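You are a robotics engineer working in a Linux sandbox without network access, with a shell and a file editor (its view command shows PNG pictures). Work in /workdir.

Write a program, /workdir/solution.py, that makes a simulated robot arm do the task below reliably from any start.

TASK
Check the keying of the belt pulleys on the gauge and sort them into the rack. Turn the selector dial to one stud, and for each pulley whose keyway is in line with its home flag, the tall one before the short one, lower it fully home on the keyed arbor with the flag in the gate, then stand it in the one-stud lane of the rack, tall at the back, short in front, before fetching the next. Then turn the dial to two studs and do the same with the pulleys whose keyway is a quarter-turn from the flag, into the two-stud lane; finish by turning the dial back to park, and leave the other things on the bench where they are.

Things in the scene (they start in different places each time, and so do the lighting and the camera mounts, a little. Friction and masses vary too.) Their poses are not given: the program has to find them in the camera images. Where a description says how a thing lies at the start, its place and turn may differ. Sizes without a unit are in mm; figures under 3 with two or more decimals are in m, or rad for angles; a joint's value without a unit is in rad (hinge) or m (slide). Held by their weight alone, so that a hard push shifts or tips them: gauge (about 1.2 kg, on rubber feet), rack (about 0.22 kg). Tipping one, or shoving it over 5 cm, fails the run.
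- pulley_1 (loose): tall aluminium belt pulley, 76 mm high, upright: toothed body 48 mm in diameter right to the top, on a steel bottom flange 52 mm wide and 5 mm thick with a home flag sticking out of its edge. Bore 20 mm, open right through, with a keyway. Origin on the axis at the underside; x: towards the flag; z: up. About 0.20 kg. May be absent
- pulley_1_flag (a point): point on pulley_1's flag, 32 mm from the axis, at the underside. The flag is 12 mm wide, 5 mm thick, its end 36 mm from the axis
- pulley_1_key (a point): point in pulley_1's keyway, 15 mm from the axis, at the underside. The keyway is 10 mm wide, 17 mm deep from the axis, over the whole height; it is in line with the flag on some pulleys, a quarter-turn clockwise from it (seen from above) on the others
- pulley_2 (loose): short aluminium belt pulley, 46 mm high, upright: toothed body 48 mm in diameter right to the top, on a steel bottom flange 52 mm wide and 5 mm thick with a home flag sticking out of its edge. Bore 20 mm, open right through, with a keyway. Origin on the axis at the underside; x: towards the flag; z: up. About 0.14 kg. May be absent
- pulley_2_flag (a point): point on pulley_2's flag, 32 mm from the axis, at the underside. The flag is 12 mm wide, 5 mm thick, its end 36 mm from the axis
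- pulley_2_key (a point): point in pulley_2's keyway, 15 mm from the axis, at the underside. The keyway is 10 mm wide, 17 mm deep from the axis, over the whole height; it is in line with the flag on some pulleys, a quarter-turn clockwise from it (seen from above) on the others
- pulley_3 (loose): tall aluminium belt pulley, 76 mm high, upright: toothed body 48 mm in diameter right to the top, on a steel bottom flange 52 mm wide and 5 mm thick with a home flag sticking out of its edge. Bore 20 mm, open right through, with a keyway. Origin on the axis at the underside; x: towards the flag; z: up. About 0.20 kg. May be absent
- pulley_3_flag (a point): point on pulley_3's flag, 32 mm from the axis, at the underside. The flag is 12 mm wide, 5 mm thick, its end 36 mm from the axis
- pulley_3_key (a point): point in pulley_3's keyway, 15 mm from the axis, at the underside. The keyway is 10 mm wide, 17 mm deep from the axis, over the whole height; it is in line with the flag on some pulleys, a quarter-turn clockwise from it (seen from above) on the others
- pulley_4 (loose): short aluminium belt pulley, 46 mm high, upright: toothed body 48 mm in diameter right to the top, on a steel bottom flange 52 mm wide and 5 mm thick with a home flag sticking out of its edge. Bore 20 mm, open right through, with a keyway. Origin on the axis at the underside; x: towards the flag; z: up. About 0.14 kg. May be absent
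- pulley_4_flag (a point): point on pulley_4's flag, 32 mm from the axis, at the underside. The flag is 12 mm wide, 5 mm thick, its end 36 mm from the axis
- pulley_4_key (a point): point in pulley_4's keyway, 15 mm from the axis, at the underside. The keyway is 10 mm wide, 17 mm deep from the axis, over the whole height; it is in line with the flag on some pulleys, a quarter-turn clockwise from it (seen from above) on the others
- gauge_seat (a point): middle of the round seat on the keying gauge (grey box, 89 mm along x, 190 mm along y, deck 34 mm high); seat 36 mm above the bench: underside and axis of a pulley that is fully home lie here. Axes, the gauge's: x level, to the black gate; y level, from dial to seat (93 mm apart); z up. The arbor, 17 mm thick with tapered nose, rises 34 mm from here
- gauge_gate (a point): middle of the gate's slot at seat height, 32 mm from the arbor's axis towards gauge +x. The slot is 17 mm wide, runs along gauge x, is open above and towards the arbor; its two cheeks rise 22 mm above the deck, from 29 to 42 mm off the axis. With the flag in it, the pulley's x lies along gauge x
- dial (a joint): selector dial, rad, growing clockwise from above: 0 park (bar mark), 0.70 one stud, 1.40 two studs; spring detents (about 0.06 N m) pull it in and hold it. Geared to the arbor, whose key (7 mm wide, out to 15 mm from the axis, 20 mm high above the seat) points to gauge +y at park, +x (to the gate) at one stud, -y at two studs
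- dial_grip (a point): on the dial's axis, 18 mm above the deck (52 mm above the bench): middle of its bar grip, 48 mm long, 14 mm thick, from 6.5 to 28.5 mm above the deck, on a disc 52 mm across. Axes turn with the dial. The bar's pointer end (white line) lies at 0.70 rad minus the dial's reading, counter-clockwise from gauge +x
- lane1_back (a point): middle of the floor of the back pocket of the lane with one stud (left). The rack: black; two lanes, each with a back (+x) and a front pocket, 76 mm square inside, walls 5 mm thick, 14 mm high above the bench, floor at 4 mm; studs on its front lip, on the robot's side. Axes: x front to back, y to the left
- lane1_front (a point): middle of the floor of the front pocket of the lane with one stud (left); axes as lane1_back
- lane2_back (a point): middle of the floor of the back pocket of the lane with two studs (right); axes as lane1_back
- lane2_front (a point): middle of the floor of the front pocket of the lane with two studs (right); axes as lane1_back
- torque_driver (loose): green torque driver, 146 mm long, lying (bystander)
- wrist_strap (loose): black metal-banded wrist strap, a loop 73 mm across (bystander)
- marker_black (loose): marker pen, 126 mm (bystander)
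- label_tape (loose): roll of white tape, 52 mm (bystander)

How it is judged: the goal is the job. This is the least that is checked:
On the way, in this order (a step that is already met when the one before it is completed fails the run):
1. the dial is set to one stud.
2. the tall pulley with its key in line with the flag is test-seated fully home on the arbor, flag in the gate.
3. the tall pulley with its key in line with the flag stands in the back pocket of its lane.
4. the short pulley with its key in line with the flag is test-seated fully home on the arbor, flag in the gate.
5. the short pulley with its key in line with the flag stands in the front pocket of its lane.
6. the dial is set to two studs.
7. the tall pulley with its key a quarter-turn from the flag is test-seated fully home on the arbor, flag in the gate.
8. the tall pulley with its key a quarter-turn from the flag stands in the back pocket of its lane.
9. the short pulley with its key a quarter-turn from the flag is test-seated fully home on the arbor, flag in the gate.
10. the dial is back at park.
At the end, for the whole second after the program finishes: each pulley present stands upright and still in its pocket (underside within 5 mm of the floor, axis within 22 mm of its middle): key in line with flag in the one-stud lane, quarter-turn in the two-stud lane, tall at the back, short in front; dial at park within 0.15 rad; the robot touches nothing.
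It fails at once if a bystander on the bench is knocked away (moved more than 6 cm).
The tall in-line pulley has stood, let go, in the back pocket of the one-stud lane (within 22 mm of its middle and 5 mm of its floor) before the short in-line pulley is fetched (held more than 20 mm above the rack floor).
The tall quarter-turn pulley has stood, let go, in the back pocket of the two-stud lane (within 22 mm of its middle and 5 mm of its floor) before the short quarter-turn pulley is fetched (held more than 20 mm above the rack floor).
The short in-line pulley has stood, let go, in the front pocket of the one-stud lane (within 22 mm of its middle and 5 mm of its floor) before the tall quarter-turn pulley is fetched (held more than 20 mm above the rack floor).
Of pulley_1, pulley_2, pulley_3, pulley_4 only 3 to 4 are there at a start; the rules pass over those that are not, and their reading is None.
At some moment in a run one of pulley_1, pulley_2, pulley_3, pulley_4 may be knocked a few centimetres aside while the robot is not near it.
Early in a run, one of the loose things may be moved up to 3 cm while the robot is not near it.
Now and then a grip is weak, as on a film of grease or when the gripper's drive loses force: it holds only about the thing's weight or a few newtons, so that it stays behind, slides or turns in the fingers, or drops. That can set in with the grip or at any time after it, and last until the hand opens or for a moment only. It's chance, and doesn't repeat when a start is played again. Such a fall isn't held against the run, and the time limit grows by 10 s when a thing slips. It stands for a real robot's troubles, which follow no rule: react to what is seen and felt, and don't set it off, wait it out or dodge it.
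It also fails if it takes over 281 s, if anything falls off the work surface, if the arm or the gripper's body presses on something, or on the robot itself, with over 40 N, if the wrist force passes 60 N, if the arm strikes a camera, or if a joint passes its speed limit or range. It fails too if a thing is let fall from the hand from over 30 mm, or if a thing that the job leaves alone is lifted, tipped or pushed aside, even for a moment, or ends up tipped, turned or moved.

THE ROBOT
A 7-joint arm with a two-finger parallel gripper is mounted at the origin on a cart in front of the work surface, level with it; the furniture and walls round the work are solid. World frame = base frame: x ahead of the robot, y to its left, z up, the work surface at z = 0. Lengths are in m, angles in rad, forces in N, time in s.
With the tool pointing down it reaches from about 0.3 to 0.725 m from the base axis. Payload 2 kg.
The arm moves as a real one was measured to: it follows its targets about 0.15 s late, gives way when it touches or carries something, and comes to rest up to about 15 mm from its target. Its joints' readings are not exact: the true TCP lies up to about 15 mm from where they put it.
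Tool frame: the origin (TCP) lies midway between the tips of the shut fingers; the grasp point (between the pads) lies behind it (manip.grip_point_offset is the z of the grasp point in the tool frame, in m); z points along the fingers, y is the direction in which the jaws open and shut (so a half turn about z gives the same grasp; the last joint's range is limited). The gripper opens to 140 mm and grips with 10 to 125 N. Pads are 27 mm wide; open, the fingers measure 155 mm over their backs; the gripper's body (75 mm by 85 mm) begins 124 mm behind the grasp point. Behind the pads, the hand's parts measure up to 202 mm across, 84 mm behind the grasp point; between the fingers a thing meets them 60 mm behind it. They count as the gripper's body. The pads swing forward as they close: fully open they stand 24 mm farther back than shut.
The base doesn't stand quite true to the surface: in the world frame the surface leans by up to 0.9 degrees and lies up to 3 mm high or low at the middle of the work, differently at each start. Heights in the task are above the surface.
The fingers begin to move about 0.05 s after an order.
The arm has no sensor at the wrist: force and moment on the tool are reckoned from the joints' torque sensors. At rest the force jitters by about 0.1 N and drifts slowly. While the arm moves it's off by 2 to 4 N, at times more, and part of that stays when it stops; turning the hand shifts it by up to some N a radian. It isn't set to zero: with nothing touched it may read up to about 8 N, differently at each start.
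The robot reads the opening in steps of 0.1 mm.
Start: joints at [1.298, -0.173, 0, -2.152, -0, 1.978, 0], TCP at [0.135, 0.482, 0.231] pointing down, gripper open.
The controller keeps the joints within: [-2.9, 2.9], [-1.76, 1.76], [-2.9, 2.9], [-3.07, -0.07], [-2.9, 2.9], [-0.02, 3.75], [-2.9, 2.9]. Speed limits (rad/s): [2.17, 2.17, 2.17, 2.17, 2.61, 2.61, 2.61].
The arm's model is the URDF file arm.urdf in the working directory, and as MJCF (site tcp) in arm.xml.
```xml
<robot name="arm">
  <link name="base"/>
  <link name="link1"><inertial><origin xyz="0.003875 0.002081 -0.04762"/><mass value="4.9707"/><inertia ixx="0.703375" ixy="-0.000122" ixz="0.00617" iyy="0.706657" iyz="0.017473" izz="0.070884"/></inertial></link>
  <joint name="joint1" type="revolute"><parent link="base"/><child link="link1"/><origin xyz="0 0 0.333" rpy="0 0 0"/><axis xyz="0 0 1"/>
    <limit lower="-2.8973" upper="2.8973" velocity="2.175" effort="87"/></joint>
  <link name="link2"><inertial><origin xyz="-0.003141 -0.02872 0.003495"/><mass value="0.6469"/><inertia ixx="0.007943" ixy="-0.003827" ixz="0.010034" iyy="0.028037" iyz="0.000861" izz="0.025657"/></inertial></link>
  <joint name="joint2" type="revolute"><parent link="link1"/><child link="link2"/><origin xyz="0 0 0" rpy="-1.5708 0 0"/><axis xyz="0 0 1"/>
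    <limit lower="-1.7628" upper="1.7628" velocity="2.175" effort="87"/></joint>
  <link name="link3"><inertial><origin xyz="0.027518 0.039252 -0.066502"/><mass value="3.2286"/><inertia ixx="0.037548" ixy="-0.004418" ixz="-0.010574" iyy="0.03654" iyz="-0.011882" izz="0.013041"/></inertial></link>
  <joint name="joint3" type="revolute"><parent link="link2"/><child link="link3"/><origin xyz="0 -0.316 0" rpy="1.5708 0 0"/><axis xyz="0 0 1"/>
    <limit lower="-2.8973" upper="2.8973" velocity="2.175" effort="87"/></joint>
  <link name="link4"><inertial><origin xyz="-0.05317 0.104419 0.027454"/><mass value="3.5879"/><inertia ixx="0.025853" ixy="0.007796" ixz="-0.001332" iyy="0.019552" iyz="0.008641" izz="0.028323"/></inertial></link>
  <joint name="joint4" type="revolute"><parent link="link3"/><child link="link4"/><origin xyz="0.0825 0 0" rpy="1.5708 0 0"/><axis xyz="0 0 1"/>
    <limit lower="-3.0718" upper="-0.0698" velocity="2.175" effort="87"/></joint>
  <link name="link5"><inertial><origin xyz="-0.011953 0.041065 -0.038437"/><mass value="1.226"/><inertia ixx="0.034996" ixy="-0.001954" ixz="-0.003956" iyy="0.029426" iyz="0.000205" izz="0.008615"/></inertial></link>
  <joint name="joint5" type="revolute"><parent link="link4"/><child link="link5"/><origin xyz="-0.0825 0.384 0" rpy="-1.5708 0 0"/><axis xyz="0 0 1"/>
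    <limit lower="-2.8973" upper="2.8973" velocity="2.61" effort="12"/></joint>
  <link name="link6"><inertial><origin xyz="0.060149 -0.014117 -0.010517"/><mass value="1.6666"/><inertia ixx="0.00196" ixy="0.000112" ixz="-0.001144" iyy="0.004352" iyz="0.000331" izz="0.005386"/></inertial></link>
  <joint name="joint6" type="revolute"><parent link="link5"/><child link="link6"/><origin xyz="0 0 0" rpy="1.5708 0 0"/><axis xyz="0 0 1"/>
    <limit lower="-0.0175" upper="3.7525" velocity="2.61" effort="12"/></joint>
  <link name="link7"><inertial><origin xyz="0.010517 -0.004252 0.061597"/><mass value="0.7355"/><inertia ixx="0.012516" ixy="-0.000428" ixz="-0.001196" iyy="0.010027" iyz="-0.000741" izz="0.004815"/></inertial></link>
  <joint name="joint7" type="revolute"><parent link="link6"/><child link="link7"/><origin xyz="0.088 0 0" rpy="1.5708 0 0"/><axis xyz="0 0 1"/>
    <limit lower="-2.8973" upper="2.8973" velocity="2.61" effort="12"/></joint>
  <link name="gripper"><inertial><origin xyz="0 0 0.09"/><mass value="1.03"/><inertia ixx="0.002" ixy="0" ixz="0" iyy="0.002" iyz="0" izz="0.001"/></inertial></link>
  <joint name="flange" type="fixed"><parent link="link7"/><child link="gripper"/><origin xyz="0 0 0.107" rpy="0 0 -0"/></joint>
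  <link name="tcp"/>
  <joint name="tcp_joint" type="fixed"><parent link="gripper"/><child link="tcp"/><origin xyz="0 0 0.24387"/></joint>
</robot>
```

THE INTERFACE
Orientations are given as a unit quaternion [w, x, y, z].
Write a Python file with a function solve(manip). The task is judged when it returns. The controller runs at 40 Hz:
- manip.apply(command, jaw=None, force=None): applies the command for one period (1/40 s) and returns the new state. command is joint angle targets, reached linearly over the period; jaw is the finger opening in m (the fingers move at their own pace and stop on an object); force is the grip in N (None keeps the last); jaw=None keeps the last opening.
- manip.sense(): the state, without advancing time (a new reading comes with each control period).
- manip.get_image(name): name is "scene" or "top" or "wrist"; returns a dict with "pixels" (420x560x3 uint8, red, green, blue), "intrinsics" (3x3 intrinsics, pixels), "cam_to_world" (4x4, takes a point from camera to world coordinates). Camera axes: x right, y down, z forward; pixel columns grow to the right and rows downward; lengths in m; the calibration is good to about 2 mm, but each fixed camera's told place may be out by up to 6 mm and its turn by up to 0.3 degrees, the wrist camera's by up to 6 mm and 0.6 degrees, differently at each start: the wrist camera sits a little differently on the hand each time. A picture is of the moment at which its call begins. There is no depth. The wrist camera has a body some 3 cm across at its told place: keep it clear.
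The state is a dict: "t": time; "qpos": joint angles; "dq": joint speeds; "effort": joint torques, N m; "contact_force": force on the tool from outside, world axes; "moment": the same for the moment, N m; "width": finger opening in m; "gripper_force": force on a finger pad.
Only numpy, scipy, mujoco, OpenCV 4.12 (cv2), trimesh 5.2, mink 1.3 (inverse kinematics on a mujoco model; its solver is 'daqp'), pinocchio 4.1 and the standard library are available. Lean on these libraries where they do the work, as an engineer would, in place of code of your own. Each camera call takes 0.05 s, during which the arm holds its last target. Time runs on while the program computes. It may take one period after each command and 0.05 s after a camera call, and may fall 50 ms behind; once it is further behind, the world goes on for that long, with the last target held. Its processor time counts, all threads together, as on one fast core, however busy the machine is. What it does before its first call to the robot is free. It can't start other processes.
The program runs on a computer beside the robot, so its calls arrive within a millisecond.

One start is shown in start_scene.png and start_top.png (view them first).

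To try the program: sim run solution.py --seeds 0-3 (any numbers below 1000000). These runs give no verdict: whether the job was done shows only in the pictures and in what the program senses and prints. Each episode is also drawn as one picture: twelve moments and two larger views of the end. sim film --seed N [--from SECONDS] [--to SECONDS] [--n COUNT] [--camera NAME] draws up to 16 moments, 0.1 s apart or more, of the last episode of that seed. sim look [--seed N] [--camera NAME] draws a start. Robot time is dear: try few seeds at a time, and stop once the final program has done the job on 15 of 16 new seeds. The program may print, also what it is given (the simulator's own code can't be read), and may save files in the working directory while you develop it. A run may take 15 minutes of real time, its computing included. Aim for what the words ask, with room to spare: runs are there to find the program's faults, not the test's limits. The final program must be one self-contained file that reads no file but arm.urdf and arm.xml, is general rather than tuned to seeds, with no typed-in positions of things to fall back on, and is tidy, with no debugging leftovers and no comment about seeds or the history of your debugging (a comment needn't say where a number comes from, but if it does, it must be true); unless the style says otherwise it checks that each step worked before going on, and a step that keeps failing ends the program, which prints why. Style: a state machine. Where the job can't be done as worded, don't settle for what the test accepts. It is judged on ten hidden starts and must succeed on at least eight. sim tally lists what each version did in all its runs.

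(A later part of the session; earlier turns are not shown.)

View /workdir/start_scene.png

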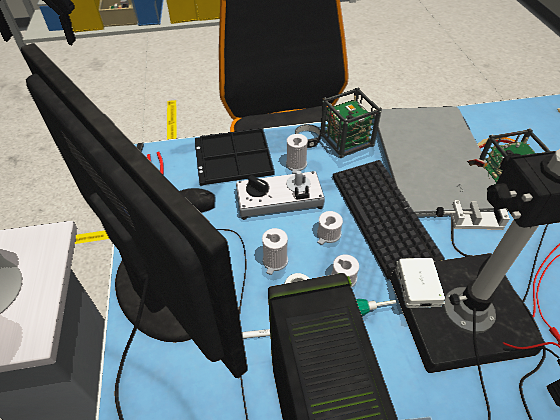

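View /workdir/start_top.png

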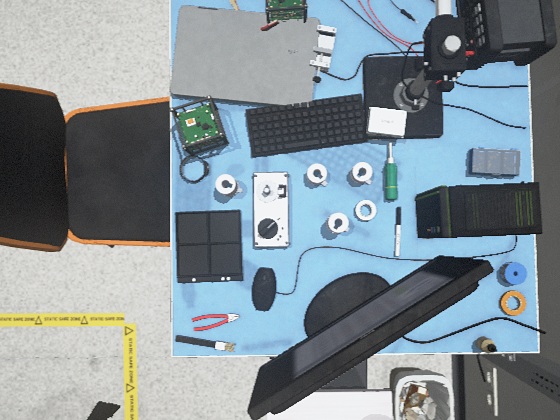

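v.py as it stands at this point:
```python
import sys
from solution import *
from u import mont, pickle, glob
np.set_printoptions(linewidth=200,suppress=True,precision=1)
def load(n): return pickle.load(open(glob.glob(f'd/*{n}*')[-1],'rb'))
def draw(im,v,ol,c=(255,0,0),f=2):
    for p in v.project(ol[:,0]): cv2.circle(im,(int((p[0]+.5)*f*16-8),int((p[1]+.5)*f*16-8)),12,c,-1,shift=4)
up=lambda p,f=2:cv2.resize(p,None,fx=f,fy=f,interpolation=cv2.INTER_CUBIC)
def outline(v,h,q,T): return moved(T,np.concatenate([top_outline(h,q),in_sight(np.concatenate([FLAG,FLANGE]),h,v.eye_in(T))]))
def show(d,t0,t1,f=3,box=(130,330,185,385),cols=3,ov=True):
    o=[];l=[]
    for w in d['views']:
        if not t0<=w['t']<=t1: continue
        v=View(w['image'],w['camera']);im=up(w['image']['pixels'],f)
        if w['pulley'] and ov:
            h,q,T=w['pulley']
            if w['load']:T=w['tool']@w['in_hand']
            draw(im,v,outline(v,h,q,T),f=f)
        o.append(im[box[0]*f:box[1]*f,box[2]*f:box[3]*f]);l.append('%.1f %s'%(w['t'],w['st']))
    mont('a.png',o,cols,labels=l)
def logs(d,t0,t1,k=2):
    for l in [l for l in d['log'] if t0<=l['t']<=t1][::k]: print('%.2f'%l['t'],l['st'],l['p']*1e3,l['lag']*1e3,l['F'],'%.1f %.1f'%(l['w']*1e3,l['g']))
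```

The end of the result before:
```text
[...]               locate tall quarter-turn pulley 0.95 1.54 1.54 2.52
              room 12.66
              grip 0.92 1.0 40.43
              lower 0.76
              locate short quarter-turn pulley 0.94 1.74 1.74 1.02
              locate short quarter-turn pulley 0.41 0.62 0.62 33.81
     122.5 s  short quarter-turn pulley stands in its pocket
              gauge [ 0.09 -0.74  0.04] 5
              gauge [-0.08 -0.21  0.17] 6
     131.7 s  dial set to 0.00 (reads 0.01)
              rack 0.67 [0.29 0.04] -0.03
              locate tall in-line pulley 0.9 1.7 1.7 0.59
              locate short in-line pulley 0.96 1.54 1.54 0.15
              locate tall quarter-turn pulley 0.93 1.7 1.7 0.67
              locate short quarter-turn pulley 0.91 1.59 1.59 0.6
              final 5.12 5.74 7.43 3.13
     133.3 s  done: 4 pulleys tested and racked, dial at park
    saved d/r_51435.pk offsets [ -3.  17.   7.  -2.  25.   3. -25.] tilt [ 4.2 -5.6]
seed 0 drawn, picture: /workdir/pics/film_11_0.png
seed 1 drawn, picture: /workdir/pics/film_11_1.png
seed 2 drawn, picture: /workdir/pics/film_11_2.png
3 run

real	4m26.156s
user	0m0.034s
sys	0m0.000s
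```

View /workdir/pics/film_11_1.png

```bash
cd /workdir; python -c "
from v import *
d=load(53235);logs(d,78.2,80.2,2)
d=load(51435);logs(d,76.5,78.2,2)
d=load(54880);show(d,29,66,f=2,cols=5)
"
```

View /workdir/pics/a.png

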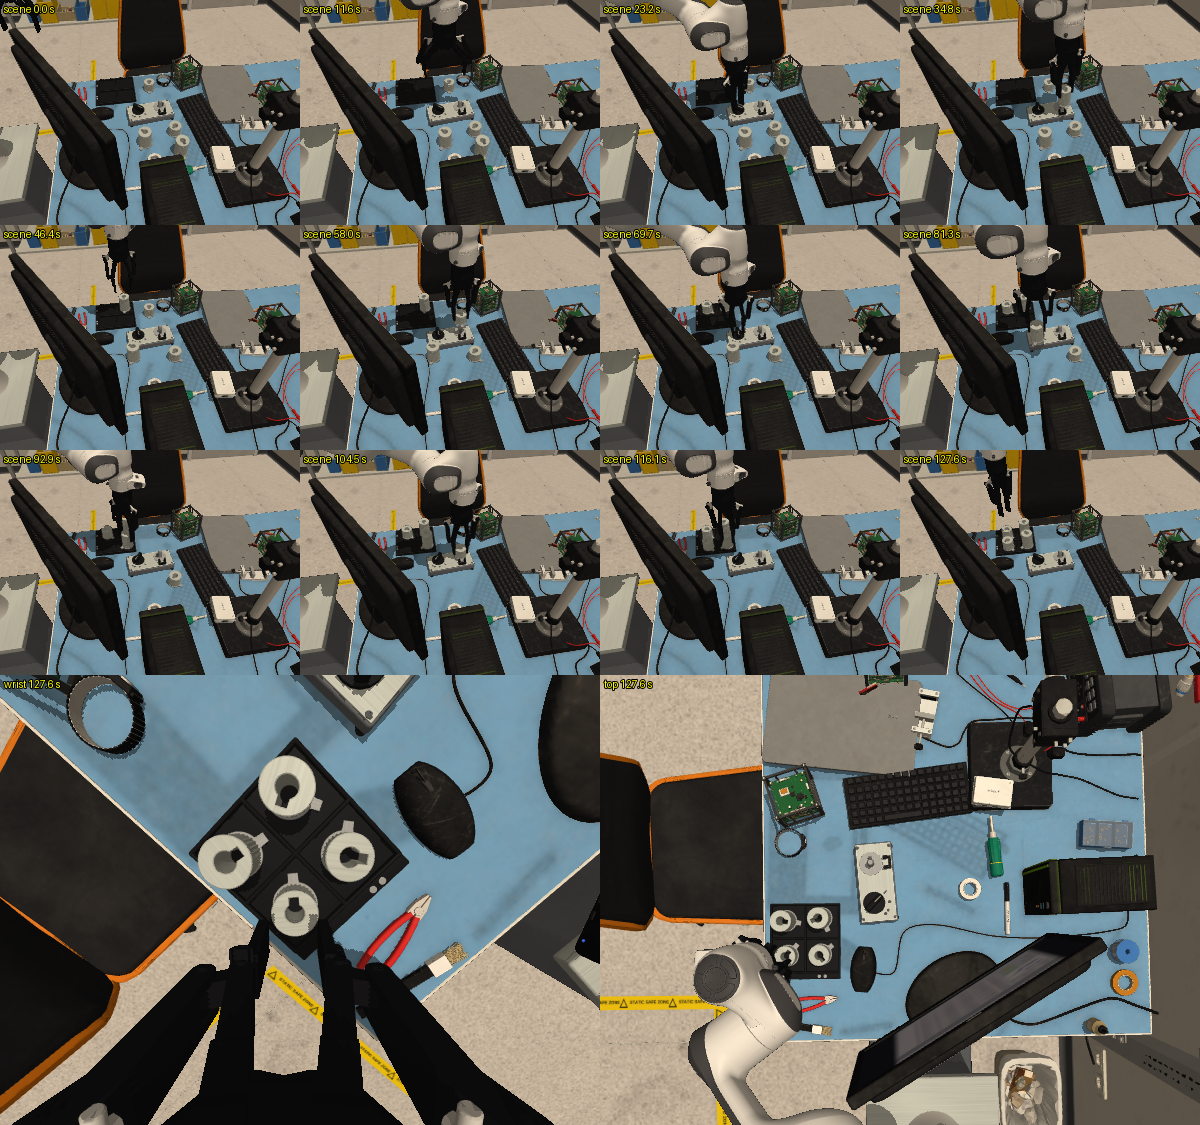

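```text
78.21 grip [711.6  19.   51.2] [-0.3  0.1 -0.3] [ 0.3  2.6 -2.9] 46.8 39.9
78.26 grip [711.6  19.   51.3] [-0.3  0.1 -0.3] [ 0.3  2.7 -2.9] 46.8 39.9
78.31 grip [711.6  19.   51.2] [-0.3  0.1 -0.3] [ 0.3  2.7 -3. ] 46.8 39.9
78.36 grip [711.6  19.   51.3] [-0.3  0.2 -0.3] [ 0.3  2.8 -2.9] 46.8 39.9
78.41 grip [711.6  19.   51.3] [-0.3  0.1 -0.3] [ 0.3  2.8 -3. ] 46.8 39.9
78.46 grip [711.6  19.   51.3] [-0.3  0.1 -0.3] [ 0.3  2.6 -3.1] 46.8 39.9
78.51 grip [711.6  19.   51.3] [-0.3  0.1 -0.3] [ 0.2  2.7 -2.9] 46.8 39.9
78.61 lift [711.6  19.   51.3] [-0.3  0.1 -0.3] [ 0.3  2.7 -3. ] 46.8 39.9
78.66 lift [711.6  19.   51.3] [-0.3  0.2 -0.3] [ 0.2  2.6 -3. ] 46.8 39.9
78.71 lift [711.6  19.   51.3] [-0.3  0.2 -0.2] [ 0.4  2.6 -5.1] 46.8 39.8
78.76 lift [711.6  19.   51.5] [-0.3  0.1  0.4] [ 0.2  3.1 -6.1] 46.8 39.7
78.81 lift [711.4  19.   52.3] [-0.1  0.1  1.1] [ 1.7  1.8 -6.7] 46.8 39.7
78.86 lift [711.3  19.   54.3] [-0.   0.1  1.5] [-0.5  3.  -8.3] 46.8 39.7
78.91 lift [711.3  19.   57.6] [-0.   0.1  1.6] [ 1.   3.3 -6.8] 46.8 39.6
78.96 lift [711.5  19.1  62.4] [-0.2  0.1  1.2] [-0.2  2.3 -6.1] 45.3 46.5
79.01 lift [711.7  19.1  68.1] [-0.4  0.   0.7] [ 2.3  1.2 -4.7] 45.3 46.5
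79.06 lift [711.7  19.2  74.7] [-0.4 -0.1  0.2] [ 0.9  2.6 -5.3] 45.3 46.5
79.11 lift [711.7  19.3  81.9] [-0.4 -0.1 -0.3] [ 0.9  3.7 -6.4] 45.3 46.5
79.16 lift [711.6  19.3  89.4] [-0.3 -0.2 -0.6] [-0.2  1.3 -5. ] 45.3 46.5
79.21 lift [711.5  19.4  97. ] [-0.2 -0.2 -0.8] [ 1.1  3.9 -4.2] 45.3 46.5
79.26 lift [711.4  19.4 104.6] [-0.1 -0.3 -0.9] [ 1.8  2.7 -5.6] 45.3 46.5
79.31 lift [711.3  19.5 111.9] [-0.  -0.3 -0.8] [ 0.4  0.3 -6.3] 45.3 46.5
79.36 lift [711.3  19.4 118.8] [ 0.  -0.3 -0.8] [ 1.9  4.6 -4.1] 45.3 46.5
79.41 lift [711.2  19.5 125.1] [ 0.  -0.4 -0.7] [-0.   4.5 -5.4] 45.3 46.5
79.46 lift [711.3  19.5 130.7] [ 0.  -0.4 -0.6] [ 2.5  2.1 -6. ] 45.3 46.5
79.51 lift [711.3  19.6 135.4] [-0.  -0.4 -0.5] [ 1.8  1.9 -3.6] 45.3 46.5
79.56 lift [711.3  19.6 139.2] [-0.  -0.5 -0.4] [ 2.2  0.9 -4.7] 45.3 46.5
79.61 lift [711.4  19.6 142. ] [-0.1 -0.5 -0.3] [-0.7  2.9 -4.2] 45.3 46.5
79.66 lift [711.5  19.6 143.9] [-0.2 -0.5 -0.2] [-0.6  1.6 -4.5] 45.3 46.5
79.71 lift [711.5  19.6 144.8] [-0.2 -0.5 -0.1] [ 0.1  2.2 -4. ] 45.3 46.5
79.76 lift [711.6  19.7 145.2] [-0.3 -0.5  0. ] [ 1.2  1.  -4.3] 45.3 46.5
79.81 lift [711.6  19.7 145.2] [-0.3 -0.5  0. ] [ 1.3  0.9 -4.4] 45.3 46.5
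79.86 lift [711.6  19.6 145.2] [-0.3 -0.5  0.1] [ 1.2  1.2 -4.5] 45.3 46.5
79.91 lift [711.6  19.7 145.2] [-0.3 -0.5 -0. ] [ 0.8  1.3 -4.6] 45.3 46.5
79.96 lift [711.6  19.6 145.3] [-0.3 -0.5 -0.1] [ 0.8  1.4 -5.7] 45.3 46.5
80.06 put_back [711.6  19.7 145.3] [-0.3 -0.5 -0.1] [ 1.   1.  -5.7] 45.3 46.5
80.11 put_back [711.6  19.6 145.3] [-0.3 -0.5 -0.3] [ 2.1  1.6 -5.2] 45.3 46.5
80.16 put_back [711.5  19.7 144.4] [-0.2 -0.5 -0.7] [ 1.7  2.1 -5.5] 45.3 46.5
76.50 grip [704.9 -59.   49.9] [-0.1  0.1  0.1] [ 0.1 -0.5 -3.7] 58.4 0.0
76.55 grip [704.9 -59.   49.9] [-0.2  0.   0.1] [-0.  -0.2 -3.9] 55.4 0.0
76.60 grip [704.8 -59.   49.9] [-0.1  0.1  0.1] [-0.3 -0.5 -3.6] 52.4 0.0
76.65 grip [704.9 -59.1  49.9] [-0.1  0.1  0.1] [-1.6 -0.5 -3.3] 49.4 1.1
76.70 grip [705.  -59.   50.2] [-0.3  0.1 -0.2] [ 0.6  0.5 -5.4] 47.3 29.4
76.75 grip [705.  -59.1  50.3] [-0.3  0.1 -0.3] [-0.1  0.9 -3. ] 46.6 39.7
76.80 grip [705.  -59.1  50.3] [-0.3  0.1 -0.3] [-0.5  0.8 -3.6] 46.6 39.7
76.85 grip [705.  -59.1  50.3] [-0.3  0.1 -0.3] [-0.3  1.  -3.7] 46.6 39.7
76.90 grip [705.  -59.1  50.3] [-0.3  0.1 -0.3] [-1.   0.  -4.3] 46.6 22.1
76.95 grip [705.  -59.1  50.3] [-0.3  0.1 -0.3] [-0.4  0.3 -5. ] 47.2 11.5
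77.00 grip [705.  -59.   50.3] [-0.2  0.1 -0.3] [ 0.  -0.  -4.5] 47.4 7.4
77.05 grip [705.  -59.1  50.3] [-0.2  0.1 -0.3] [-0.   0.2 -4.3] 47.4 6.8
77.10 grip [705.  -59.1  50.2] [-0.2  0.1 -0.2] [-0.2  0.3 -4.8] 47.4 6.7
77.15 grip [705.  -59.   50.2] [-0.2  0.1 -0.2] [-0.3  0.2 -4.7] 47.4 6.7
77.20 grip [705.  -59.1  50.3] [-0.3  0.1 -0.2] [-0.   0.2 -4.5] 47.4 6.7
77.30 lift [705.  -59.1  50.3] [-0.3  0.1 -0.3] [-0.1  0.2 -4.6] 47.4 6.7
77.35 lift [705.  -59.   50.3] [-0.3  0.1 -0.3] [-0.1  0.1 -4.6] 47.4 6.7
77.40 lift [705.  -59.1  50.3] [-0.3  0.1 -0.2] [-0.1  0.2 -4.6] 47.4 6.7
77.45 lift [705.  -59.1  50.4] [-0.3  0.1  0.1] [ 0.1  0.3 -5. ] 47.4 6.7
77.50 lift [705.1 -59.   51.1] [-0.3  0.1  0.4] [ 0.1 -0.  -3.7] 47.4 6.6
77.55 lift [705.1 -59.1  53. ] [-0.4  0.1  0.4] [-0.2 -0.5 -5.1] 47.4 6.3
77.60 lift [705.1 -59.   56.2] [-0.4  0.1  0. ] [ 1.  -1.3 -4.5] 47.4 5.7
77.65 lift [705.1 -59.   60.5] [-0.4  0.  -0.6] [ 0.4 -0.8 -3.3] 47.4 4.9
77.70 lift [705.1 -58.9  65.8] [-0.4 -0.  -1.2] [-1.  -0.4 -4.4] 47.4 3.7
77.75 lift [705.2 -58.9  72. ] [-0.5 -0.1 -1.9] [ 1.4  0.4 -4.5] 45.9 2.5
77.80 recover [705.7 -58.9  78.9] [-1.  -0.1 -2.6] [-0.8  1.3 -4.4] 25.8 0.0
77.85 recover [705.7 -58.8  86.1] [-1.  -0.1 -3.1] [-1.2 -1.3 -4.4] 5.5 0.0
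77.90 recover [706.5 -58.9  88.9] [-1.5 -0.1 -8.4] [-0.8 -0.6 -0.2] 0.1 0.0
77.95 recover [705.7 -58.8  86.1] [-0.4 -0.1 -8.2] [ 0.7 -0.5 -4.1] 0.0 0.0
78.00 recover [704.7 -58.8  81.1] [ 0.8 -0.1 -5.7] [ 0.3  0.6 -2.9] 1.2 0.0
78.05 recover [704.  -58.7  77.2] [ 1.5 -0.1 -1.8] [-0.1 -0.6 -4.4] 4.2 0.0
78.10 recover [704.1 -58.8  75.1] [ 1.5 -0.1  0.3] [-1.  -0.8 -4.9] 7.2 0.0
78.15 recover [704.4 -58.8  73.8] [ 1.1 -0.1  1.5] [-1.4 -2.4 -5.3] 10.2 0.0
78.20 recover [704.8 -58.9  73.5] [ 0.7 -0.   1.9] [-0.4 -2.4 -3.9] 13.1 0.4
```

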